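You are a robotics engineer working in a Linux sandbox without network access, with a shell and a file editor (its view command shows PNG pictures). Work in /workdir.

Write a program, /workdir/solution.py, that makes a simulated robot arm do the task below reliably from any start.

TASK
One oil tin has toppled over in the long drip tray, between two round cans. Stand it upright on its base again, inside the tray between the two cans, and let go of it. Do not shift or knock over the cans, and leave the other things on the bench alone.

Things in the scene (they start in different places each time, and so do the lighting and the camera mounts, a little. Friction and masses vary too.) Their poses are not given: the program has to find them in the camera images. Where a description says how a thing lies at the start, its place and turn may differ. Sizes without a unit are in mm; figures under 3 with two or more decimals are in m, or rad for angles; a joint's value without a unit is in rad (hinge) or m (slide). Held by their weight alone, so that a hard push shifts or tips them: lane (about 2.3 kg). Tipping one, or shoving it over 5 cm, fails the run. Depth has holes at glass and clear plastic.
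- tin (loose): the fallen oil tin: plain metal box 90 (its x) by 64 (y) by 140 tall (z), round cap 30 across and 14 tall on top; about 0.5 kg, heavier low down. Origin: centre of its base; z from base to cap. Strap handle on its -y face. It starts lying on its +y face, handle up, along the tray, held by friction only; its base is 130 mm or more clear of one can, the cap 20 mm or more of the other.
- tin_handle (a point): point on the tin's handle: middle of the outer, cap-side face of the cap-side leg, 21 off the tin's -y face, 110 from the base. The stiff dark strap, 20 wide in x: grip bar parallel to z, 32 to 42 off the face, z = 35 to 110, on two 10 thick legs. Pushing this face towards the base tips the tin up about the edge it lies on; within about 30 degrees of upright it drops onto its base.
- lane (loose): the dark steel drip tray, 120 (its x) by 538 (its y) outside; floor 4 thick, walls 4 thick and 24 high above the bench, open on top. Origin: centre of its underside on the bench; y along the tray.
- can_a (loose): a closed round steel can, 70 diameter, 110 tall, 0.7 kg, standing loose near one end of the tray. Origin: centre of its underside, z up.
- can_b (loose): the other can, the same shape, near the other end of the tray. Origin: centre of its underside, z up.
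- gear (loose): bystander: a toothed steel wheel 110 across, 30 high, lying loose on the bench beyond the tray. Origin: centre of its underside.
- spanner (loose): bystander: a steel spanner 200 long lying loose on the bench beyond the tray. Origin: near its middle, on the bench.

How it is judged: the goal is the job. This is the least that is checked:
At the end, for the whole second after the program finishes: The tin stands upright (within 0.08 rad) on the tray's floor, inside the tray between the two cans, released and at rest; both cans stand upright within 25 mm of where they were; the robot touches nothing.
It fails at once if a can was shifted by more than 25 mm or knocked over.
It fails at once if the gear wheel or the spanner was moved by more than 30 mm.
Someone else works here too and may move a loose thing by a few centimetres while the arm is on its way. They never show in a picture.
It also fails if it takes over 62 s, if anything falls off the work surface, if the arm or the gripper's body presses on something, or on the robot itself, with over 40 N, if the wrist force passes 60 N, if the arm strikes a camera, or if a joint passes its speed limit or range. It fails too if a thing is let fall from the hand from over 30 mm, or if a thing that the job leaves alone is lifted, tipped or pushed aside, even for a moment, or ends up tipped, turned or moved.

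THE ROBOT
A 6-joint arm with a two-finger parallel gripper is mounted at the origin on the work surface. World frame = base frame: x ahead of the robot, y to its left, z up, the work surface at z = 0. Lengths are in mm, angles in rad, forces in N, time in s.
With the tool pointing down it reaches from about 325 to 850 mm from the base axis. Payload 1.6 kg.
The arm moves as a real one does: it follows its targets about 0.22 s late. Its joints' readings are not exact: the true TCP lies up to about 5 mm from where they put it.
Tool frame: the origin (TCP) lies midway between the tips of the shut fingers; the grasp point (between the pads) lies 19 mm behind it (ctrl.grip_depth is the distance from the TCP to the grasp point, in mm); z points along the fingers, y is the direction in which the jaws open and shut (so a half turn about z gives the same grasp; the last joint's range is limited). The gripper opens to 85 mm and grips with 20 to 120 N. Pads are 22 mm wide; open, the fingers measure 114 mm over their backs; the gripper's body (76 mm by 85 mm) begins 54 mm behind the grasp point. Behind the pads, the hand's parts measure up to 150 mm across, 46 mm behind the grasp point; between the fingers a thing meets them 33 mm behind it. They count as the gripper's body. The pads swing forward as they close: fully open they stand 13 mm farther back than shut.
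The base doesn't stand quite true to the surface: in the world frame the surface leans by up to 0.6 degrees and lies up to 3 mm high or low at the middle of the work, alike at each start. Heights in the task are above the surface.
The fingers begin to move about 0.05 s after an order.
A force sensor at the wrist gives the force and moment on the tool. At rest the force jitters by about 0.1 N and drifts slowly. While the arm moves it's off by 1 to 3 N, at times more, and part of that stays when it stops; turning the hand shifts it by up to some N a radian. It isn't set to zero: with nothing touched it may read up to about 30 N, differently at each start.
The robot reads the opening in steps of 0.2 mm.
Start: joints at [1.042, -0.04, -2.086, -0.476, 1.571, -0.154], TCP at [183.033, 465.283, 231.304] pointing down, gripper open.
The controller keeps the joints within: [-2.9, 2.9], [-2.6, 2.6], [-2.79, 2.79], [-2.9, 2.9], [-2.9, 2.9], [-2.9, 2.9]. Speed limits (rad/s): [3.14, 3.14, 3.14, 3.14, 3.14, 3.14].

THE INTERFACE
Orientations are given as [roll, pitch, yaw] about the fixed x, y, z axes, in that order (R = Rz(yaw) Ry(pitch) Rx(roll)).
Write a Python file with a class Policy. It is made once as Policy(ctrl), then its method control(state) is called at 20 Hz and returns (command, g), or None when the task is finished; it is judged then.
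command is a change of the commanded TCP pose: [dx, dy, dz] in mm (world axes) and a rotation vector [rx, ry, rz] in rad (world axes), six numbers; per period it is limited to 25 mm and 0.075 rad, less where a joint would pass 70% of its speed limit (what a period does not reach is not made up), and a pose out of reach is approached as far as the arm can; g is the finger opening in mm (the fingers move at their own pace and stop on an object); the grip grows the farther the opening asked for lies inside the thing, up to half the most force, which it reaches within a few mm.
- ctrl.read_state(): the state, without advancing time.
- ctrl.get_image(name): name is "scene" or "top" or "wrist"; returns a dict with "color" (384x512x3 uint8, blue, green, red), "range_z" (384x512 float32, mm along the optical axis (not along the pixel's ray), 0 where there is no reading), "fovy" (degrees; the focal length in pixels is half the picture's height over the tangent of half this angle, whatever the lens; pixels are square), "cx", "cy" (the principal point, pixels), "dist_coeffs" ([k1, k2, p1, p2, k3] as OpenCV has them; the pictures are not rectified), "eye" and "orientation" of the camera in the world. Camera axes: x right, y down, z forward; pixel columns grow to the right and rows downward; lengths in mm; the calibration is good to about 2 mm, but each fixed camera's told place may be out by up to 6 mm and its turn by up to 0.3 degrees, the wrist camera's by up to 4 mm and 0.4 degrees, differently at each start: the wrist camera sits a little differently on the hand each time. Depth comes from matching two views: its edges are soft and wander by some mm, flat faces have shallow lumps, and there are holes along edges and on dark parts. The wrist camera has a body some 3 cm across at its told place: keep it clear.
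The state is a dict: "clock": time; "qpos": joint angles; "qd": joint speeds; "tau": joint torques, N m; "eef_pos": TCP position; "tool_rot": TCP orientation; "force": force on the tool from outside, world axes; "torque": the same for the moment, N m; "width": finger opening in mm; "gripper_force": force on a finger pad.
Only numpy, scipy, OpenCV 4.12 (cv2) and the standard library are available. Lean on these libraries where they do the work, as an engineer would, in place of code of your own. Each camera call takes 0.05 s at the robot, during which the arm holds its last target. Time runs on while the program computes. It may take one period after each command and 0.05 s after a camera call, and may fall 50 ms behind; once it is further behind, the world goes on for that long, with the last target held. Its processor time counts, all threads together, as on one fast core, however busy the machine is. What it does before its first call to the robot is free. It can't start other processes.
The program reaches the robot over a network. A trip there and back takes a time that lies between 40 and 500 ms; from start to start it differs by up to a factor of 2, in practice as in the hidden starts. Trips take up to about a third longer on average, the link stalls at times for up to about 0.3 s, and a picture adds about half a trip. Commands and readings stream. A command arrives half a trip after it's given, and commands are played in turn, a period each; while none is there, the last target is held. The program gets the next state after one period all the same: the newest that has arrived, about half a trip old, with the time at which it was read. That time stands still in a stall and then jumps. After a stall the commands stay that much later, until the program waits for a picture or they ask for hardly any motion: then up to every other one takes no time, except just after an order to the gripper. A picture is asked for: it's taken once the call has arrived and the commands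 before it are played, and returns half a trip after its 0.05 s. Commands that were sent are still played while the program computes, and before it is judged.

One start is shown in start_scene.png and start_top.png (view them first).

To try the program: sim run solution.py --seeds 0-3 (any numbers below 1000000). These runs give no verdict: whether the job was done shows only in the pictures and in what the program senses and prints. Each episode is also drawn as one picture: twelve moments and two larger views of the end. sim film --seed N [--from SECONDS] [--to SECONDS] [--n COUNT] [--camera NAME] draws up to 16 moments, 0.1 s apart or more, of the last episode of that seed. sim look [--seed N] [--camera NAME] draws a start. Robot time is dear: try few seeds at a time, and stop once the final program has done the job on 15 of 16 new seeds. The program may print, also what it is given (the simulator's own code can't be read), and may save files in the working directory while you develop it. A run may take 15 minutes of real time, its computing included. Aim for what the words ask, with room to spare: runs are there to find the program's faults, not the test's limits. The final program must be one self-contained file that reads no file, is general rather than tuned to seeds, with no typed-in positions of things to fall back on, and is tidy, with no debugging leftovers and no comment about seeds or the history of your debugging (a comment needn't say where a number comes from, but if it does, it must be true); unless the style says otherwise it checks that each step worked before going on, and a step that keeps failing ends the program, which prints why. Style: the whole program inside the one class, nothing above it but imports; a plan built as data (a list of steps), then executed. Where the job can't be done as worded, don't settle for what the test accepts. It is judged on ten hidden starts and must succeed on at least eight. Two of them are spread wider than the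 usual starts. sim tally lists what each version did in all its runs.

View /workdir/start_scene.png

View /workdir/start_top.png

```bash
cd /workdir; ls -la; sim --help; sim run --help; sim look --help; sim film --help; nproc; python3 -c "import sys,scipy,numpy;print(sys.version,scipy.__version__,numpy.__version__)"
```

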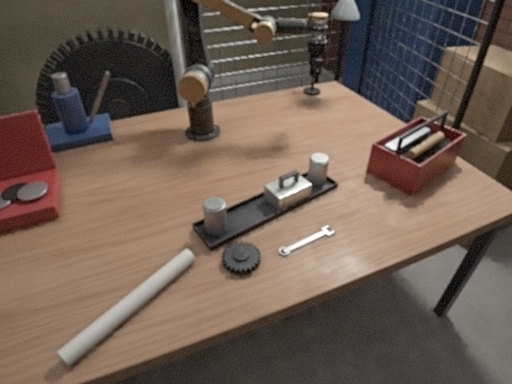

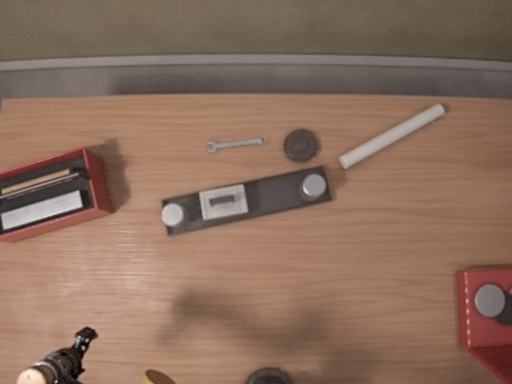

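```text
total 552
drwxr-xr-x  3 agent agent   4096 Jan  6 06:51 .
drwxr-xr-x 23 root  root    4096 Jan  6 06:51 ..
drwxr-xr-x  2 agent agent   4096 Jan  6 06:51 pics
-rw-r--r--  1 agent agent 305678 Jan  1  1970 start_scene.png
-rw-r--r--  1 agent agent 243671 Jan  1  1970 start_top.png
usage: sim [-h] {run,look,film,tally} ...

positional arguments:
  {run,look,film,tally}

options:
  -h, --help            show this help message and exit
usage: sim run [-h] [--seeds SEEDS] [--film] program

positional arguments:
  program

options:
  -h, --help     show this help message and exit
  --seeds SEEDS
  --film
usage: sim look [-h] [--seed SEED] [--camera CAMERA]

options:
  -h, --help       show this help message and exit
  --seed SEED
  --camera CAMERA
usage: sim film [-h] [--seed SEED] [--from START] [--to STOP] [--n N]
                [--camera CAMERA]

options:
  -h, --help       show this help message and exit
  --seed SEED
  --from START
  --to STOP
  --n N
  --camera CAMERA
4
3.13.15 (main, Aug  5 2026, 12:25:43) [GCC 15.3.0] 1.16.1 2.3.5
```

```bash
cd /workdir; for s in 1 2 3 4 5 6; do sim look --seed $s --camera top; done; sim look --seed 1 --camera wrist; ls pics
mkdir -p dev; cat > dev/probe.py <<'E'
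import numpy as np, pickle
from scipy.spatial.transform import Rotation as Ro
class Policy:
    def __init__(s, ctrl):
        s.c=ctrl; s.log=[]; s.im=[]; s.g=s.run()
        print([a for a in dir(ctrl) if not a.startswith('_')], ctrl.grip_depth)
    def control(s, st):
        s.st=st; s.log.append(st)
        r=next(s.g,None)
        if r is None: pickle.dump((s.log,s.im),open('/workdir/dev/probe.pkl','wb'))
        return r
    def snap(s,*names):
        for n in names:
            t=s.c.read_state()['clock']
            im=s.c.get_image(n); st=s.c.read_state(); s.im.append((n,im,st))
            print(n,t,st['clock'],{k:v for k,v in im.items() if k not in('color','range_z')},st['eef_pos'],st['tool_rot'])
    def move(s,p,R,T,g=85):
        n=int(T*20); dp=np.array(p)-s.p; dr=(R*s.R.inv()).as_rotvec()
        u=np.linspace(0,1,n+1); u=u*u*(3-2*u)
        for d in np.diff(u): yield np.r_[dp*d,dr*d],g
        s.p=np.array(p,float); s.R=R
        for i in range(20): yield np.zeros(6),g
        print('at',s.st['clock'],s.p,s.st['eef_pos'],s.st['qpos'],s.st['force'],s.st['torque'],s.st['width'])
    def run(s):
        print(s.st)
        s.p=np.array(s.st['eef_pos']); s.R=Ro.from_euler('xyz',s.st['tool_rot'])
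        s.snap('top','scene','wrist')
        R0=Ro.from_matrix([[0,1,0],[1,0,0],[0,0,-1]])
        R1=Ro.from_euler('z',np.pi)*R0
        R=min([R0,R1],key=lambda r:(r*s.R.inv()).magnitude())
        yield from s.move([520,0,280],R,3)
        s.snap('top','scene','wrist')
        yield from s.move([520,50,250],Ro.from_euler('x',-.7)*R,2)
        s.snap('top','scene','wrist')
        yield from s.move([520,-50,250],Ro.from_euler('x',.9)*R,3,30)
        s.snap('top','scene','wrist')
        yield from s.move([480,0,250],Ro.from_euler('yz',[.3,.5])*R,2,0)
        s.snap('top','scene','wrist')
E
sim run dev/probe.py --seeds 1
```

```text
picture: /workdir/pics/look_1.png
picture: /workdir/pics/look_2.png
picture: /workdir/pics/look_3.png
picture: /workdir/pics/look_4.png
picture: /workdir/pics/look_5.png
picture: /workdir/pics/look_6.png
picture: /workdir/pics/look_7.png
look_1.png
look_2.png
look_3.png
look_4.png
look_5.png
look_6.png
look_7.png
seed 1: ran (19.12 s)
  peaks (forces smoothed over 0.04 s; joint_speed as a share of its limit): {'wrist_N': 0.68, 'joint_speed': 0.27}
  printed:
    ['MotionError', 'get_image', 'grip_depth', 'read_state'] 18.700000000000003
    {'clock': 0.0, 'qpos': array([ 1.04104251, -0.03799099, -2.08870555, -0.47343865,  1.5703789 ,
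           -0.15379918]), 'qd': array([-0.00048247,  0.00021531, -0.00124299, -0.00026464,  0.00257207,
            0.00203236]), 'tau': array([  0.16400866, -15.04893701,  16.60120225,  -4.30422914,
             0.03057247,   0.02726389]), 'eef_pos': array([182.92188728, 463.77728783, 228.732279  ]), 'tool_rot': array([-3.14101251,  0.00646705,  1.19484491]), 'force': array([ 1.17625972, -7.6586991 , -3.45330923]), 'torque': array([-0.07979613,  0.03267537, -0.09176535]), 'gripper_force': 0.0, 'width': 85.32300000000001}
    top 0.0 0.175 {'fovy': 54.58921500725491, 'cx': 255.1301360621122, 'cy': 197.0191938622664, 'dist_coeffs': array([-0.0981695,  0.       ,  0.       ,  0.       ,  0.       ]), 'eye': array([ 387.10591341,   42.34185439, 1224.31218893]), 'orientation': array([-2.96011491, -0.00331165, -1.5906835 ])} [182.92112545 463.77688303 228.72976111] [-3.14101225  0.00647336  1.19484582]
    scene 0.175 0.4333 {'fovy': 59.00106440200045, 'cx': 255.0459438079872, 'cy': 193.53200000823904, 'dist_coeffs': array([-0.0779006,  0.       ,  0.       ,  0.       ,  0.       ]), 'eye': array([1367.0618332 , -329.10892516,  765.09651123]), 'orientation': array([-2.25133412, -0.00413483,  1.12731492])} [182.92198247 463.7790723  228.73462779] [-3.14101341  0.00646332  1.19485175]
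    wrist 0.4333 0.6917 {'fovy': 48.567427316973294, 'cx': 250.25288121435156, 'cy': 186.6558857645398, 'dist_coeffs': array([-0.15663334,  0.        ,  0.        ,  0.        ,  0.        ]), 'eye': array([190.58900344, 535.46309014, 371.19190685]), 'orientation': array([ 2.86096755e+00, -6.53604509e-04, -3.76009192e-01])} [182.92217624 463.7774753  228.73303244] [-3.14101501  0.0064655   1.19484491]
    at 4.6917 [520.   0. 280.] [520.09673836   1.53167145 282.56610683] [-0.14764885 -0.04303697 -1.92732923 -0.31310919  1.57722699 -1.71969227] [ 1.70163594 -6.72874954 -3.66523861] [-0.09970447  0.00603449 -0.06487317] 85.084
    top 4.6917 4.9417 {'fovy': 54.58921500725491, 'cx': 255.1301360621122, 'cy': 197.0191938622664, 'dist_coeffs': array([-0.0981695,  0.       ,  0.       ,  0.       ,  0.       ]), 'eye': array([ 387.10591341,   42.34185439, 1224.31218893]), 'orientation': array([-2.96011491, -0.00331165, -1.5906835 ])} [520.10897397   1.50532218 282.56887976] [ 3.14101085 -0.00644681  1.57198388]
    scene 4.9417 5.2167 {'fovy': 59.00106440200045, 'cx': 255.0459438079872, 'cy': 193.53200000823904, 'dist_coeffs': array([-0.0779006,  0.       ,  0.       ,  0.       ,  0.       ]), 'eye': array([1367.0618332 , -329.10892516,  765.09651123]), 'orientation': array([-2.25133412, -0.00413483,  1.12731492])} [520.11033152   1.5020869  282.57203284] [ 3.14100676 -0.00644903  1.57198124]
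    wrist 5.2167 5.4667 {'fovy': 48.567427316973294, 'cx': 250.25288121435156, 'cy': 186.6558857645398, 'dist_coeffs': array([-0.15663334,  0.        ,  0.        ,  0.        ,  0.        ]), 'eye': array([500.67537808,  69.12789601, 425.89033473]), 'orientation': array([ 2.87387909e+00, -1.81437222e-03,  1.10704127e-03])} [520.11081001   1.50278277 282.57274141] [ 3.1410045  -0.00644966  1.57197792]
    at 8.475 [520.  50. 250.] [520.1128056   51.47974755 252.57276039] [ 0.21761248  0.10951961 -1.91204919 -0.27387786  0.89659488 -1.29233703] [ 2.1866436  -5.21206908 -2.82156146] [ 0.33319858 -0.01540543 -0.04585955] 85.084
    top 8.475 8.7333 {'fovy': 54.58921500725491, 'cx': 255.1301360621122, 'cy': 197.0191938622664, 'dist_coeffs': array([-0.0981695,  0.       ,  0.       ,  0.       ,  0.       ]), 'eye': array([ 387.10591341,   42.34185439, 1224.31218893]), 'orientation': array([-2.96011491, -0.00331165, -1.5906835 ])} [520.11110004  51.50536245 252.56952093] [-3.14121485  0.69351968  1.57228617]
    scene 8.7333 8.9833 {'fovy': 59.00106440200045, 'cx': 255.0459438079872, 'cy': 193.53200000823904, 'dist_coeffs': array([-0.0779006,  0.       ,  0.       ,  0.       ,  0.       ]), 'eye': array([1367.0618332 , -329.10892516,  765.09651123]), 'orientation': array([-2.25133412, -0.00413483,  1.12731492])} [520.1109552   51.50851594 252.57063359] [-3.14121438  0.69352706  1.57229722]
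    wrist 8.9833 9.2 {'fovy': 48.567427316973294, 'cx': 250.25288121435156, 'cy': 186.6558857645398, 'dist_coeffs': array([-0.15663334,  0.        ,  0.        ,  0.        ,  0.        ]), 'eye': array([500.67764043, 195.56079925, 318.62590711]), 'orientation': array([ 2.17390740e+00, -6.98998539e-04,  1.99716518e-03])} [520.11099732  51.5106188  252.57028935] [-3.14121546  0.69352007  1.57229849]
    at 13.1917 [520. -50. 250.] [520.0925209  -48.47354354 252.56064869] [-0.54138736  0.1737493  -1.70551961  0.27299372  2.31166855 -2.34445693] [ 1.87665587 -7.69378252 -5.44358473] [-0.54270731  0.0369403  -0.06559203] 30.114
    top 13.1917 13.4833 {'fovy': 54.58921500725491, 'cx': 255.1301360621122, 'cy': 197.0191938622664, 'dist_coeffs': array([-0.0981695,  0.       ,  0.       ,  0.       ,  0.       ]), 'eye': array([ 387.10591341,   42.34185439, 1224.31218893]), 'orientation': array([-2.96011491, -0.00331165, -1.5906835 ])} [520.10498569 -48.49362751 252.56909615] [ 3.13957317 -0.90643796  1.57265311]
    scene 13.4833 13.7333 {'fovy': 59.00106440200045, 'cx': 255.0459438079872, 'cy': 193.53200000823904, 'dist_coeffs': array([-0.0779006,  0.       ,  0.       ,  0.       ,  0.       ]), 'eye': array([1367.0618332 , -329.10892516,  765.09651123]), 'orientation': array([-2.25133412, -0.00413483,  1.12731492])} [520.10736748 -48.4950322  252.5684043 ] [ 3.13955532 -0.90644905  1.5726667 ]
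    wrist 13.7333 13.9667 {'fovy': 48.567427316973294, 'cx': 250.25288121435156, 'cy': 186.6558857645398, 'dist_coeffs': array([-0.15663334,  0.        ,  0.        ,  0.        ,  0.        ]), 'eye': array([ 500.67554494, -118.7258012 ,  394.63241301]), 'orientation': array([-2.50930818e+00, -1.97453576e-03, -7.39637314e-04])} [520.10785831 -48.49655982 252.56965097] [ 3.13953995 -0.9064432   1.57268365]
    at 16.9667 [480.   0. 250.] [480.10570622   1.26111711 252.53895898] [-0.08437052  0.01868307 -1.8316537  -0.02385424  1.41304732 -2.13447718] [ 2.87009011 -5.27772004 -4.14936338] [-0.00185221 -0.216589   -0.0141514 ] 0.0
    top 16.9667 17.2417 {'fovy': 54.58921500725491, 'cx': 255.1301360621122, 'cy': 197.0191938622664, 'dist_coeffs': array([-0.0981695,  0.       ,  0.       ,  0.       ,  0.       ]), 'eye': array([ 387.10591341,   42.34185439, 1224.31218893]), 'orientation': array([-2.96011491, -0.00331165, -1.5906835 ])} [480.09476759   1.50224168 252.59697035] [-2.8421969  -0.00652496  2.06996831]
    scene 17.2417 17.475 {'fovy': 59.00106440200045, 'cx': 255.0459438079872, 'cy': 193.53200000823904, 'dist_coeffs': array([-0.0779006,  0.       ,  0.       ,  0.       ,  0.       ]), 'eye': array([1367.0618332 , -329.10892516,  765.09651123]), 'orientation': array([-2.25133412, -0.00413483,  1.12731492])} [480.13075625   1.52221675 252.61989517] [-2.84231763 -0.00644643  2.07002076]
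    wrist 17.475 17.7667 {'fovy': 48.567427316973294, 'cx': 250.25288121435156, 'cy': 186.6558857645398, 'dist_coeffs': array([-0.15663334,  0.        ,  0.        ,  0.        ,  0.        ]), 'eye': array([468.56203102,  72.27228303, 395.28007477]), 'orientation': array([2.874158  , 0.29804243, 0.50113867])} [480.12969564   1.52124076 252.61646739] [-2.8423053  -0.00645115  2.07001524]
seed 1 drawn, picture: /workdir/pics/film_1_1.png
1 run
```

```bash
cd /workdir; cat > dev/v.py <<'E'
import pickle,cv2,numpy as np
log,im=pickle.load(open('dev/probe.pkl','rb'))
rows=[]
for i in range(0,12,3):
    rows.append(np.hstack([im[i+k][1]['color'] for k in range(3)]))
cv2.imwrite('dev/a.png',np.vstack(rows))
def d(x):
    r=x['range_z'];lo,hi=np.percentile(r[r>0],[1,80]);c=cv2.applyColorMap(np.clip((r-lo)/(hi-lo)*255,0,255).astype('u1'),cv2.COLORMAP_TURBO);c[r==0]=0;return c
cv2.imwrite('dev/b.png',np.vstack([np.hstack([d(im[i+k][1]) for k in range(3)]) for i in range(0,12,3)]))
L=[cv2.imread(f'pics/look_{i}.png') for i in range(1,7)]
print(L[0].shape)
cv2.imwrite('dev/c.png',np.vstack([np.hstack(L[:3]),np.hstack(L[3:])]))
E
python3 dev/v.py
```

View /workdir/dev/a.png

View /workdir/dev/b.png

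View /workdir/dev/c.png

```text
(384, 512, 3)
```

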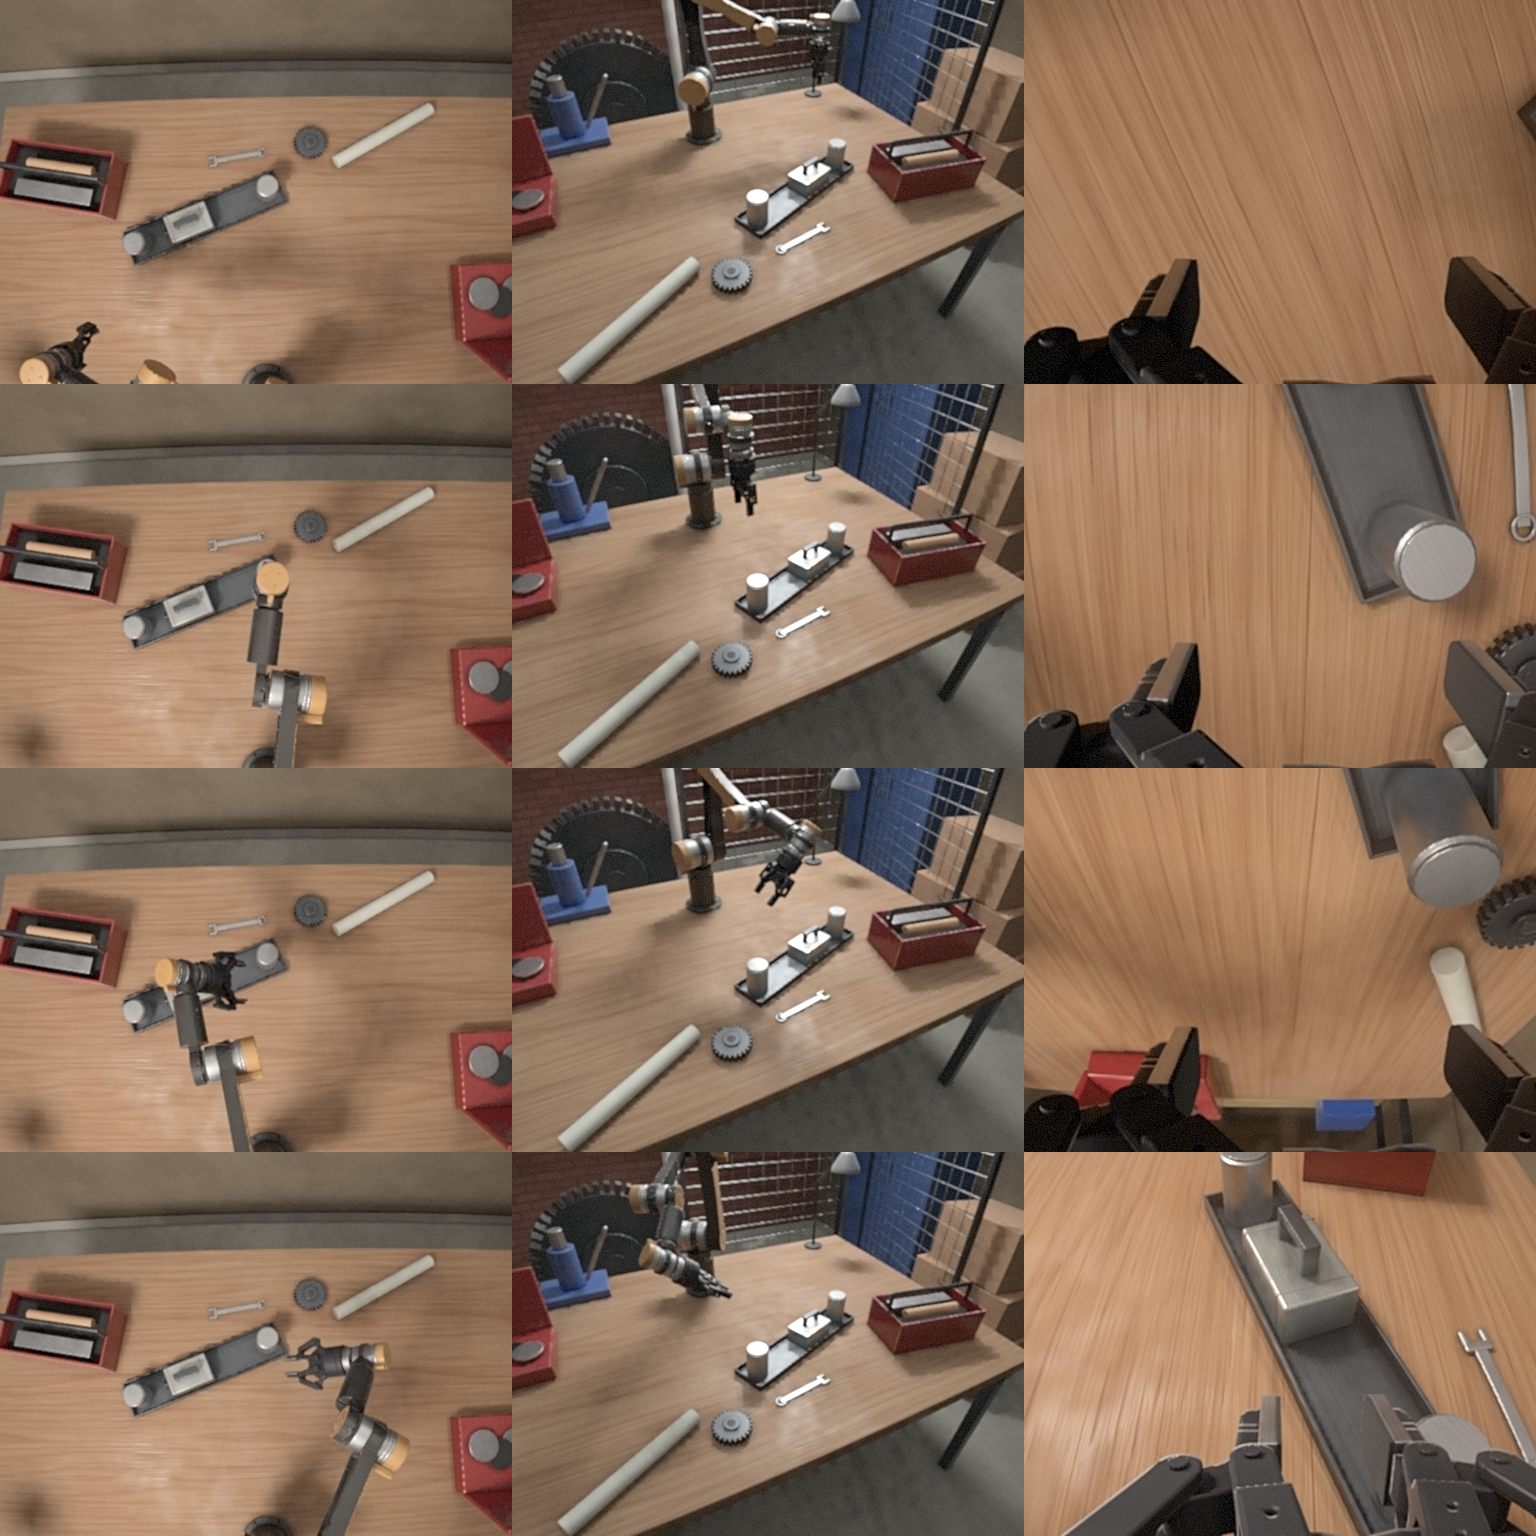

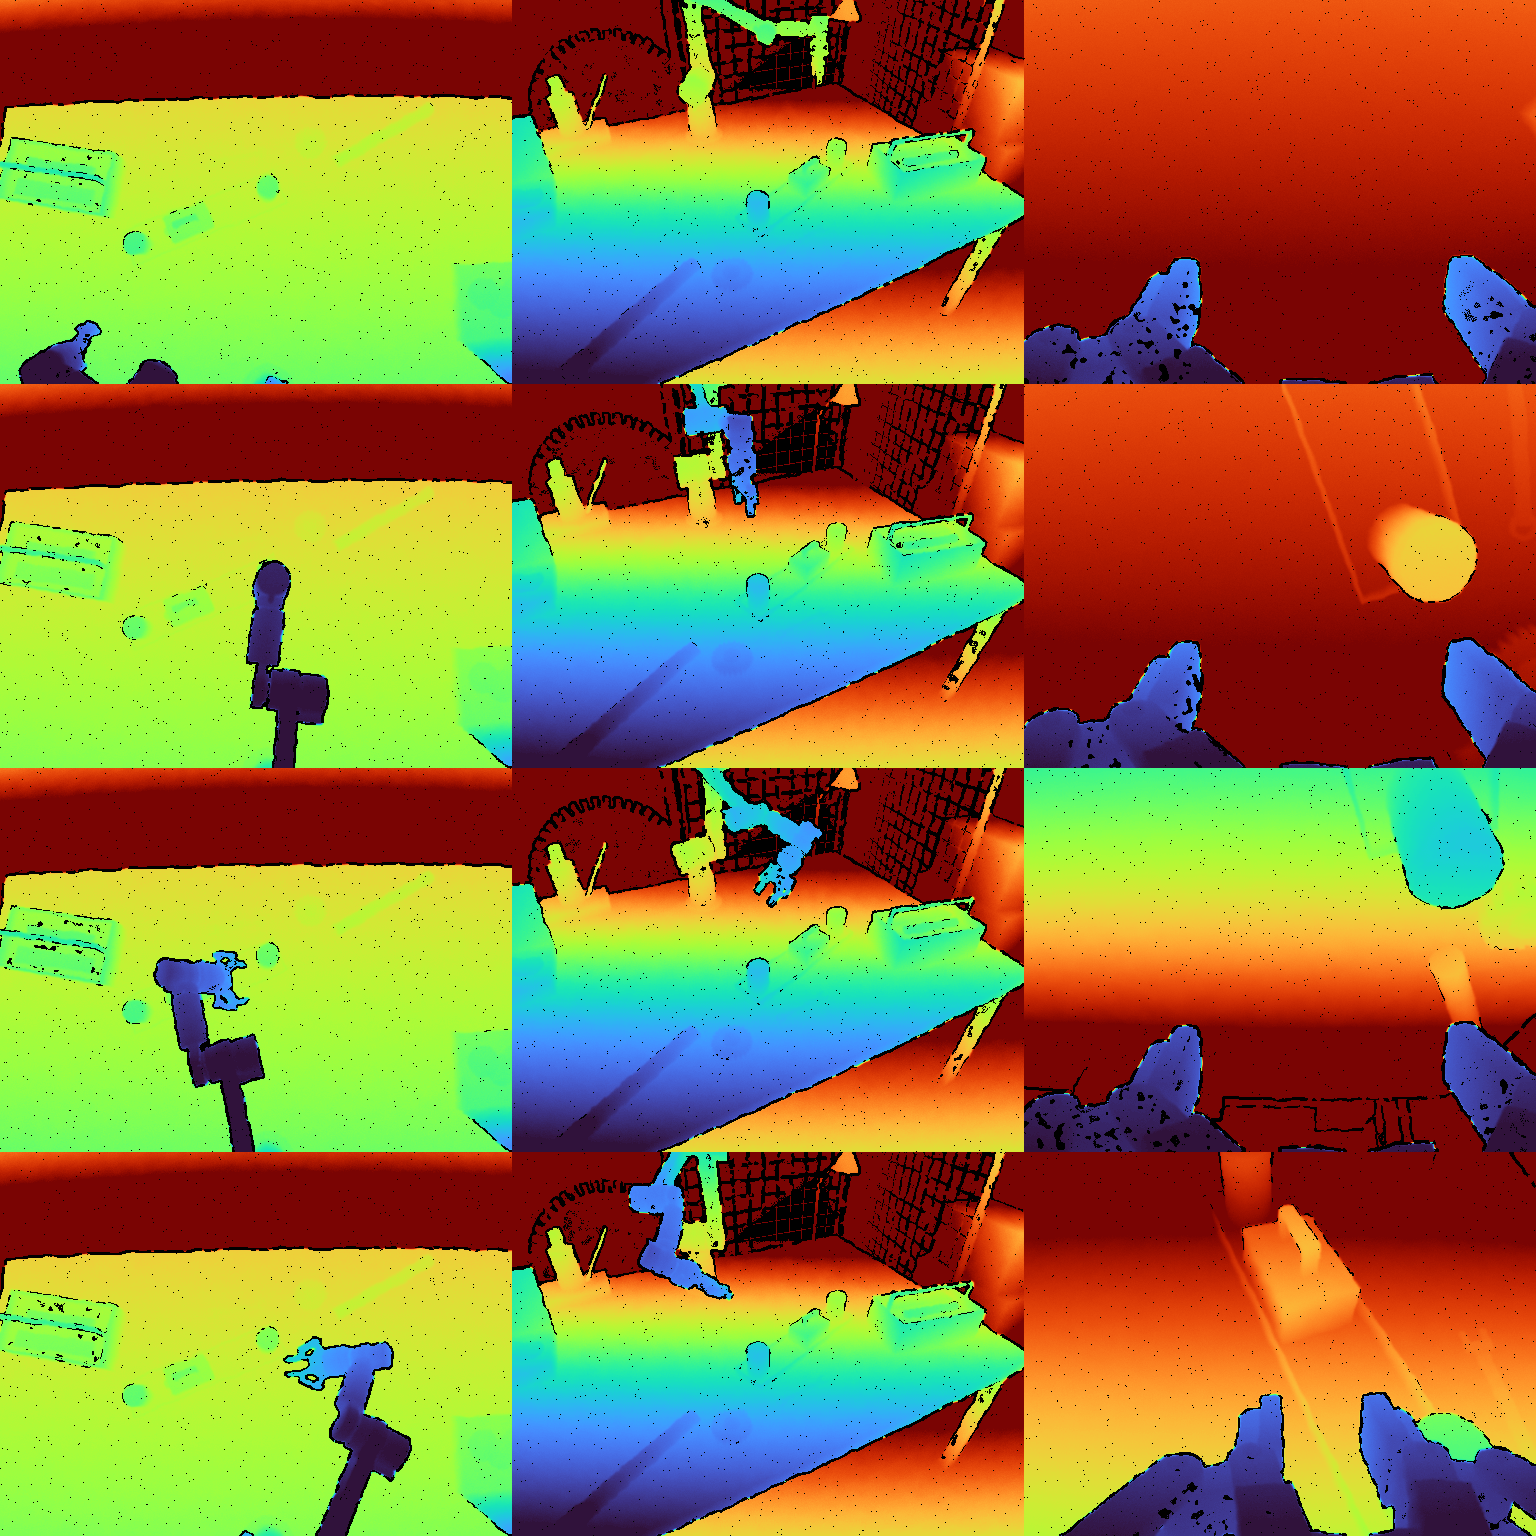

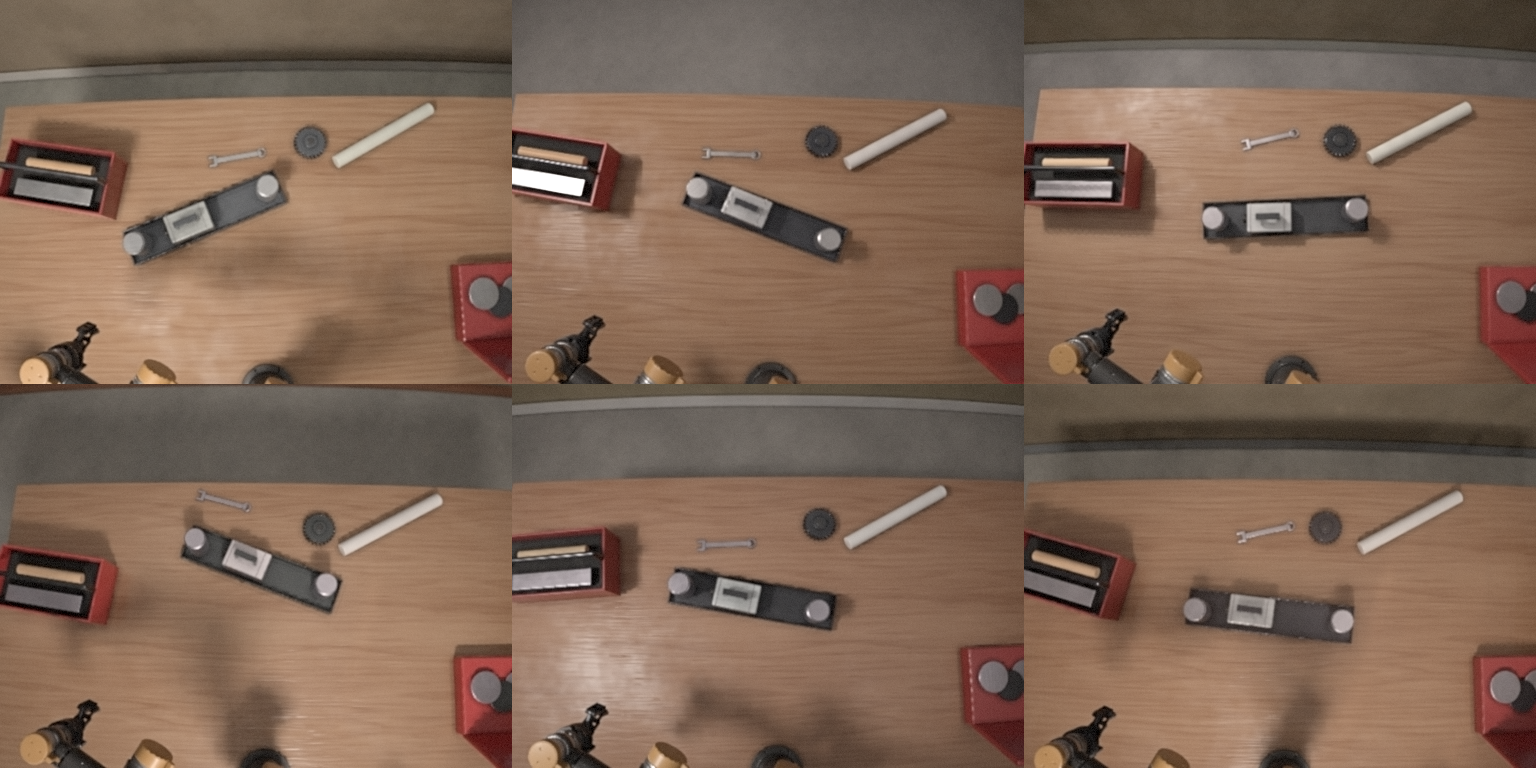

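```bash
cd /workdir; cat > dev/k.py <<'E'
import pickle,cv2,numpy as np
from scipy.spatial.transform import Rotation as Ro
from scipy.optimize import least_squares
np.set_printoptions(precision=3,suppress=True,linewidth=150)
log,im=pickle.load(open('dev/probe.pkl','rb'))
def cloud(x):
    f=192/np.tan(np.radians(x['fovy'])/2);K=np.array([[f,0,x['cx']],[0,f,x['cy']],[0,0,1]])
    uv=np.stack(np.meshgrid(np.arange(512.),np.arange(384.)),-1).reshape(-1,1,2)
    n=cv2.undistortPoints(uv,K,x['dist_coeffs']).reshape(384,512,2)
    P=np.dstack([n,np.ones((384,512))])*x['range_z'][...,None]
    return P@Ro.from_euler('xyz',x['orientation']).as_matrix().T+x['eye'],x['range_z']>0
out=[]
for i in (0,1,11):
    P,ok=cloud(im[i][1]);Q=P[ok]
    m=(abs(Q[:,2])<10)&(Q[:,0]>300)&(Q[:,0]<800)&(abs(Q[:,1])<400)
    A=np.c_[Q[m,:2]-[550,0],np.ones(m.sum())];c=np.linalg.lstsq(A,Q[m,2],rcond=None)[0];print(im[i][0],c*[1000,1000,1],np.std(A@c-Q[m,2]))
    img=np.zeros((600,1400,3),'u1')
    for p in Q[np.argsort(Q[:,2])]:
        u,v=int((500-p[1])*2),int((720-p[0])*2)
        if 0<=u<1400 and 0<=v<600 and p[2]<130: cv2.circle(img,(u,v),2 if i<2 else 1,tuple(int(a) for a in cv2.applyColorMap(np.uint8([[np.clip((p[2]+10)*2,0,255)]]),cv2.COLORMAP_TURBO)[0,0]),-1)
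    out.append(img)
cv2.imwrite('dev/a.png',np.vstack(out))
for n,x,st in im:
    if n=='wrist':
        R=Ro.from_euler('xyz',st['tool_rot']);print(R.inv().apply(x['eye']-st['eef_pos']),(R.inv()*Ro.from_euler('xyz',x['orientation'])).as_matrix().ravel())
q=np.array([s['qpos'] for s in log]);p=np.array([s['eef_pos'] for s in log]);R=Ro.from_euler('xyz',[s['tool_rot'] for s in log])
def fk(x,q):
    d1,a2,a3,d4,d5,d6=x
    a=q[:,1];b=a-q[:,2];c=b+q[:,3]
    r=a2*np.sin(a)+a3*np.sin(b)+d5*np.sin(c)+d6*np.sin(q[:,4])*np.cos(c)
    z=d1+a2*np.cos(a)+a3*np.cos(b)+d5*np.cos(c)-d6*np.sin(q[:,4])*np.sin(c)
    l=d4-d6*np.cos(q[:,4])
    return np.c_[r*np.cos(q[:,0])-l*np.sin(q[:,0]),r*np.sin(q[:,0])+l*np.cos(q[:,0]),z]
r=least_squares(lambda x:(fk(x,q)-p).ravel(),[200,400,400,100,100,200.]);print(r.x,abs(r.fun).max())
print(np.diff([s['clock'] for s in log])[:80])
F=np.array([s['force'] for s in log]);print(F[::6])
E
python3 dev/k.py
```

View /workdir/dev/a.png

```text
top [ 5.124 -0.043 -4.403] 3.2540762219604096
scene [ 6.433 -0.906 -5.536] 3.187651487857325
wrist [ 0.806 -8.039 -0.901] 2.3758458367787796
[  68.571  -19.271 -142.894] [-0.    -0.963 -0.271  1.    -0.     0.001 -0.001 -0.271  0.963]
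[  68.571  -19.271 -142.89 ] [-0.    -0.963 -0.271  1.    -0.     0.001 -0.001 -0.271  0.963]
[  68.571  -19.271 -142.892] [-0.    -0.963 -0.271  1.    -0.     0.001 -0.001 -0.271  0.963]
[  68.571  -19.272 -142.892] [-0.    -0.963 -0.271  1.    -0.     0.001 -0.001 -0.271  0.963]
[  68.573  -19.272 -142.894] [-0.    -0.963 -0.271  1.    -0.     0.001 -0.001 -0.271  0.963]
[243.78 367.2  343.53  76.6  203.31 222.06] 3.410605131648481e-13
[0.733 0.058 0.05  0.042 0.05  0.042 0.067 0.042 0.05  0.058 0.05  0.033 0.042 0.075 0.05  0.025 0.075 0.05  0.05  0.05  0.042 0.058 0.05  0.05
 0.042 0.058 0.042 0.05  0.058 0.05  0.05  0.05  0.042 0.05  0.058 0.05  0.05  0.05  0.05  0.05  0.033 0.067 0.042 0.05  0.058 0.042 0.058 0.05
 0.05  0.042 0.05  0.058 0.05  0.05  0.025 0.067 0.058 0.042 0.058 0.033 0.067 0.042 0.05  0.058 0.05  0.05  0.05  0.05  0.042 0.058 0.05  0.05
 0.05  0.05  0.042 0.058 0.05  0.05  0.025 0.075]
[[ 1.176 -7.659 -3.453]
 [ 1.098 -7.666 -3.625]
 [ 1.189 -6.922 -3.161]
 [ 0.666 -6.359 -3.924]
 [ 1.16  -7.339 -2.831]
 [ 2.242 -6.11  -3.871]
 [ 1.746 -6.552 -3.894]
 [ 1.607 -6.966 -2.604]
 [ 1.706 -6.802 -4.427]
 [ 2.235 -7.393 -3.528]
 [ 1.737 -7.024 -3.974]
 [ 1.661 -6.857 -3.509]
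 [ 1.903 -6.521 -3.61 ]
 [ 1.791 -6.605 -3.87 ]
 [ 1.544 -6.718 -3.473]
 [ 1.357 -6.909 -3.183]
 [ 1.898 -6.704 -3.054]
 [ 1.878 -6.005 -3.082]
 [ 2.298 -5.204 -3.104]
 [ 1.659 -5.214 -3.127]
 [ 2.141 -5.409 -2.58 ]
 [ 2.141 -4.965 -2.677]
 [ 2.133 -5.137 -2.713]
 [ 1.935 -5.116 -2.709]
 [ 1.726 -5.228 -2.659]
 [ 2.136 -4.662 -2.781]
 [ 2.202 -4.991 -2.894]
 [ 2.565 -5.7   -2.905]
 [ 2.616 -6.16  -3.449]
 [ 2.167 -6.249 -2.91 ]
 [ 1.803 -7.058 -3.253]
 [ 1.875 -7.596 -4.394]
 [ 2.241 -7.638 -4.646]
 [ 2.053 -7.845 -5.73 ]
 [ 1.78  -8.027 -5.064]
 [ 1.853 -7.58  -4.923]
 [ 1.976 -7.828 -5.231]
 [ 2.04  -7.586 -5.47 ]
 [ 1.767 -7.992 -5.313]
 [ 2.278 -7.95  -5.429]
 [ 2.366 -7.946 -4.69 ]
 [ 2.291 -6.243 -4.432]
 [ 2.689 -5.938 -4.377]
 [ 2.787 -5.639 -3.9  ]
 [ 2.817 -4.727 -4.346]
 [ 2.97  -5.154 -4.303]
 [ 2.732 -5.281 -4.157]]
```

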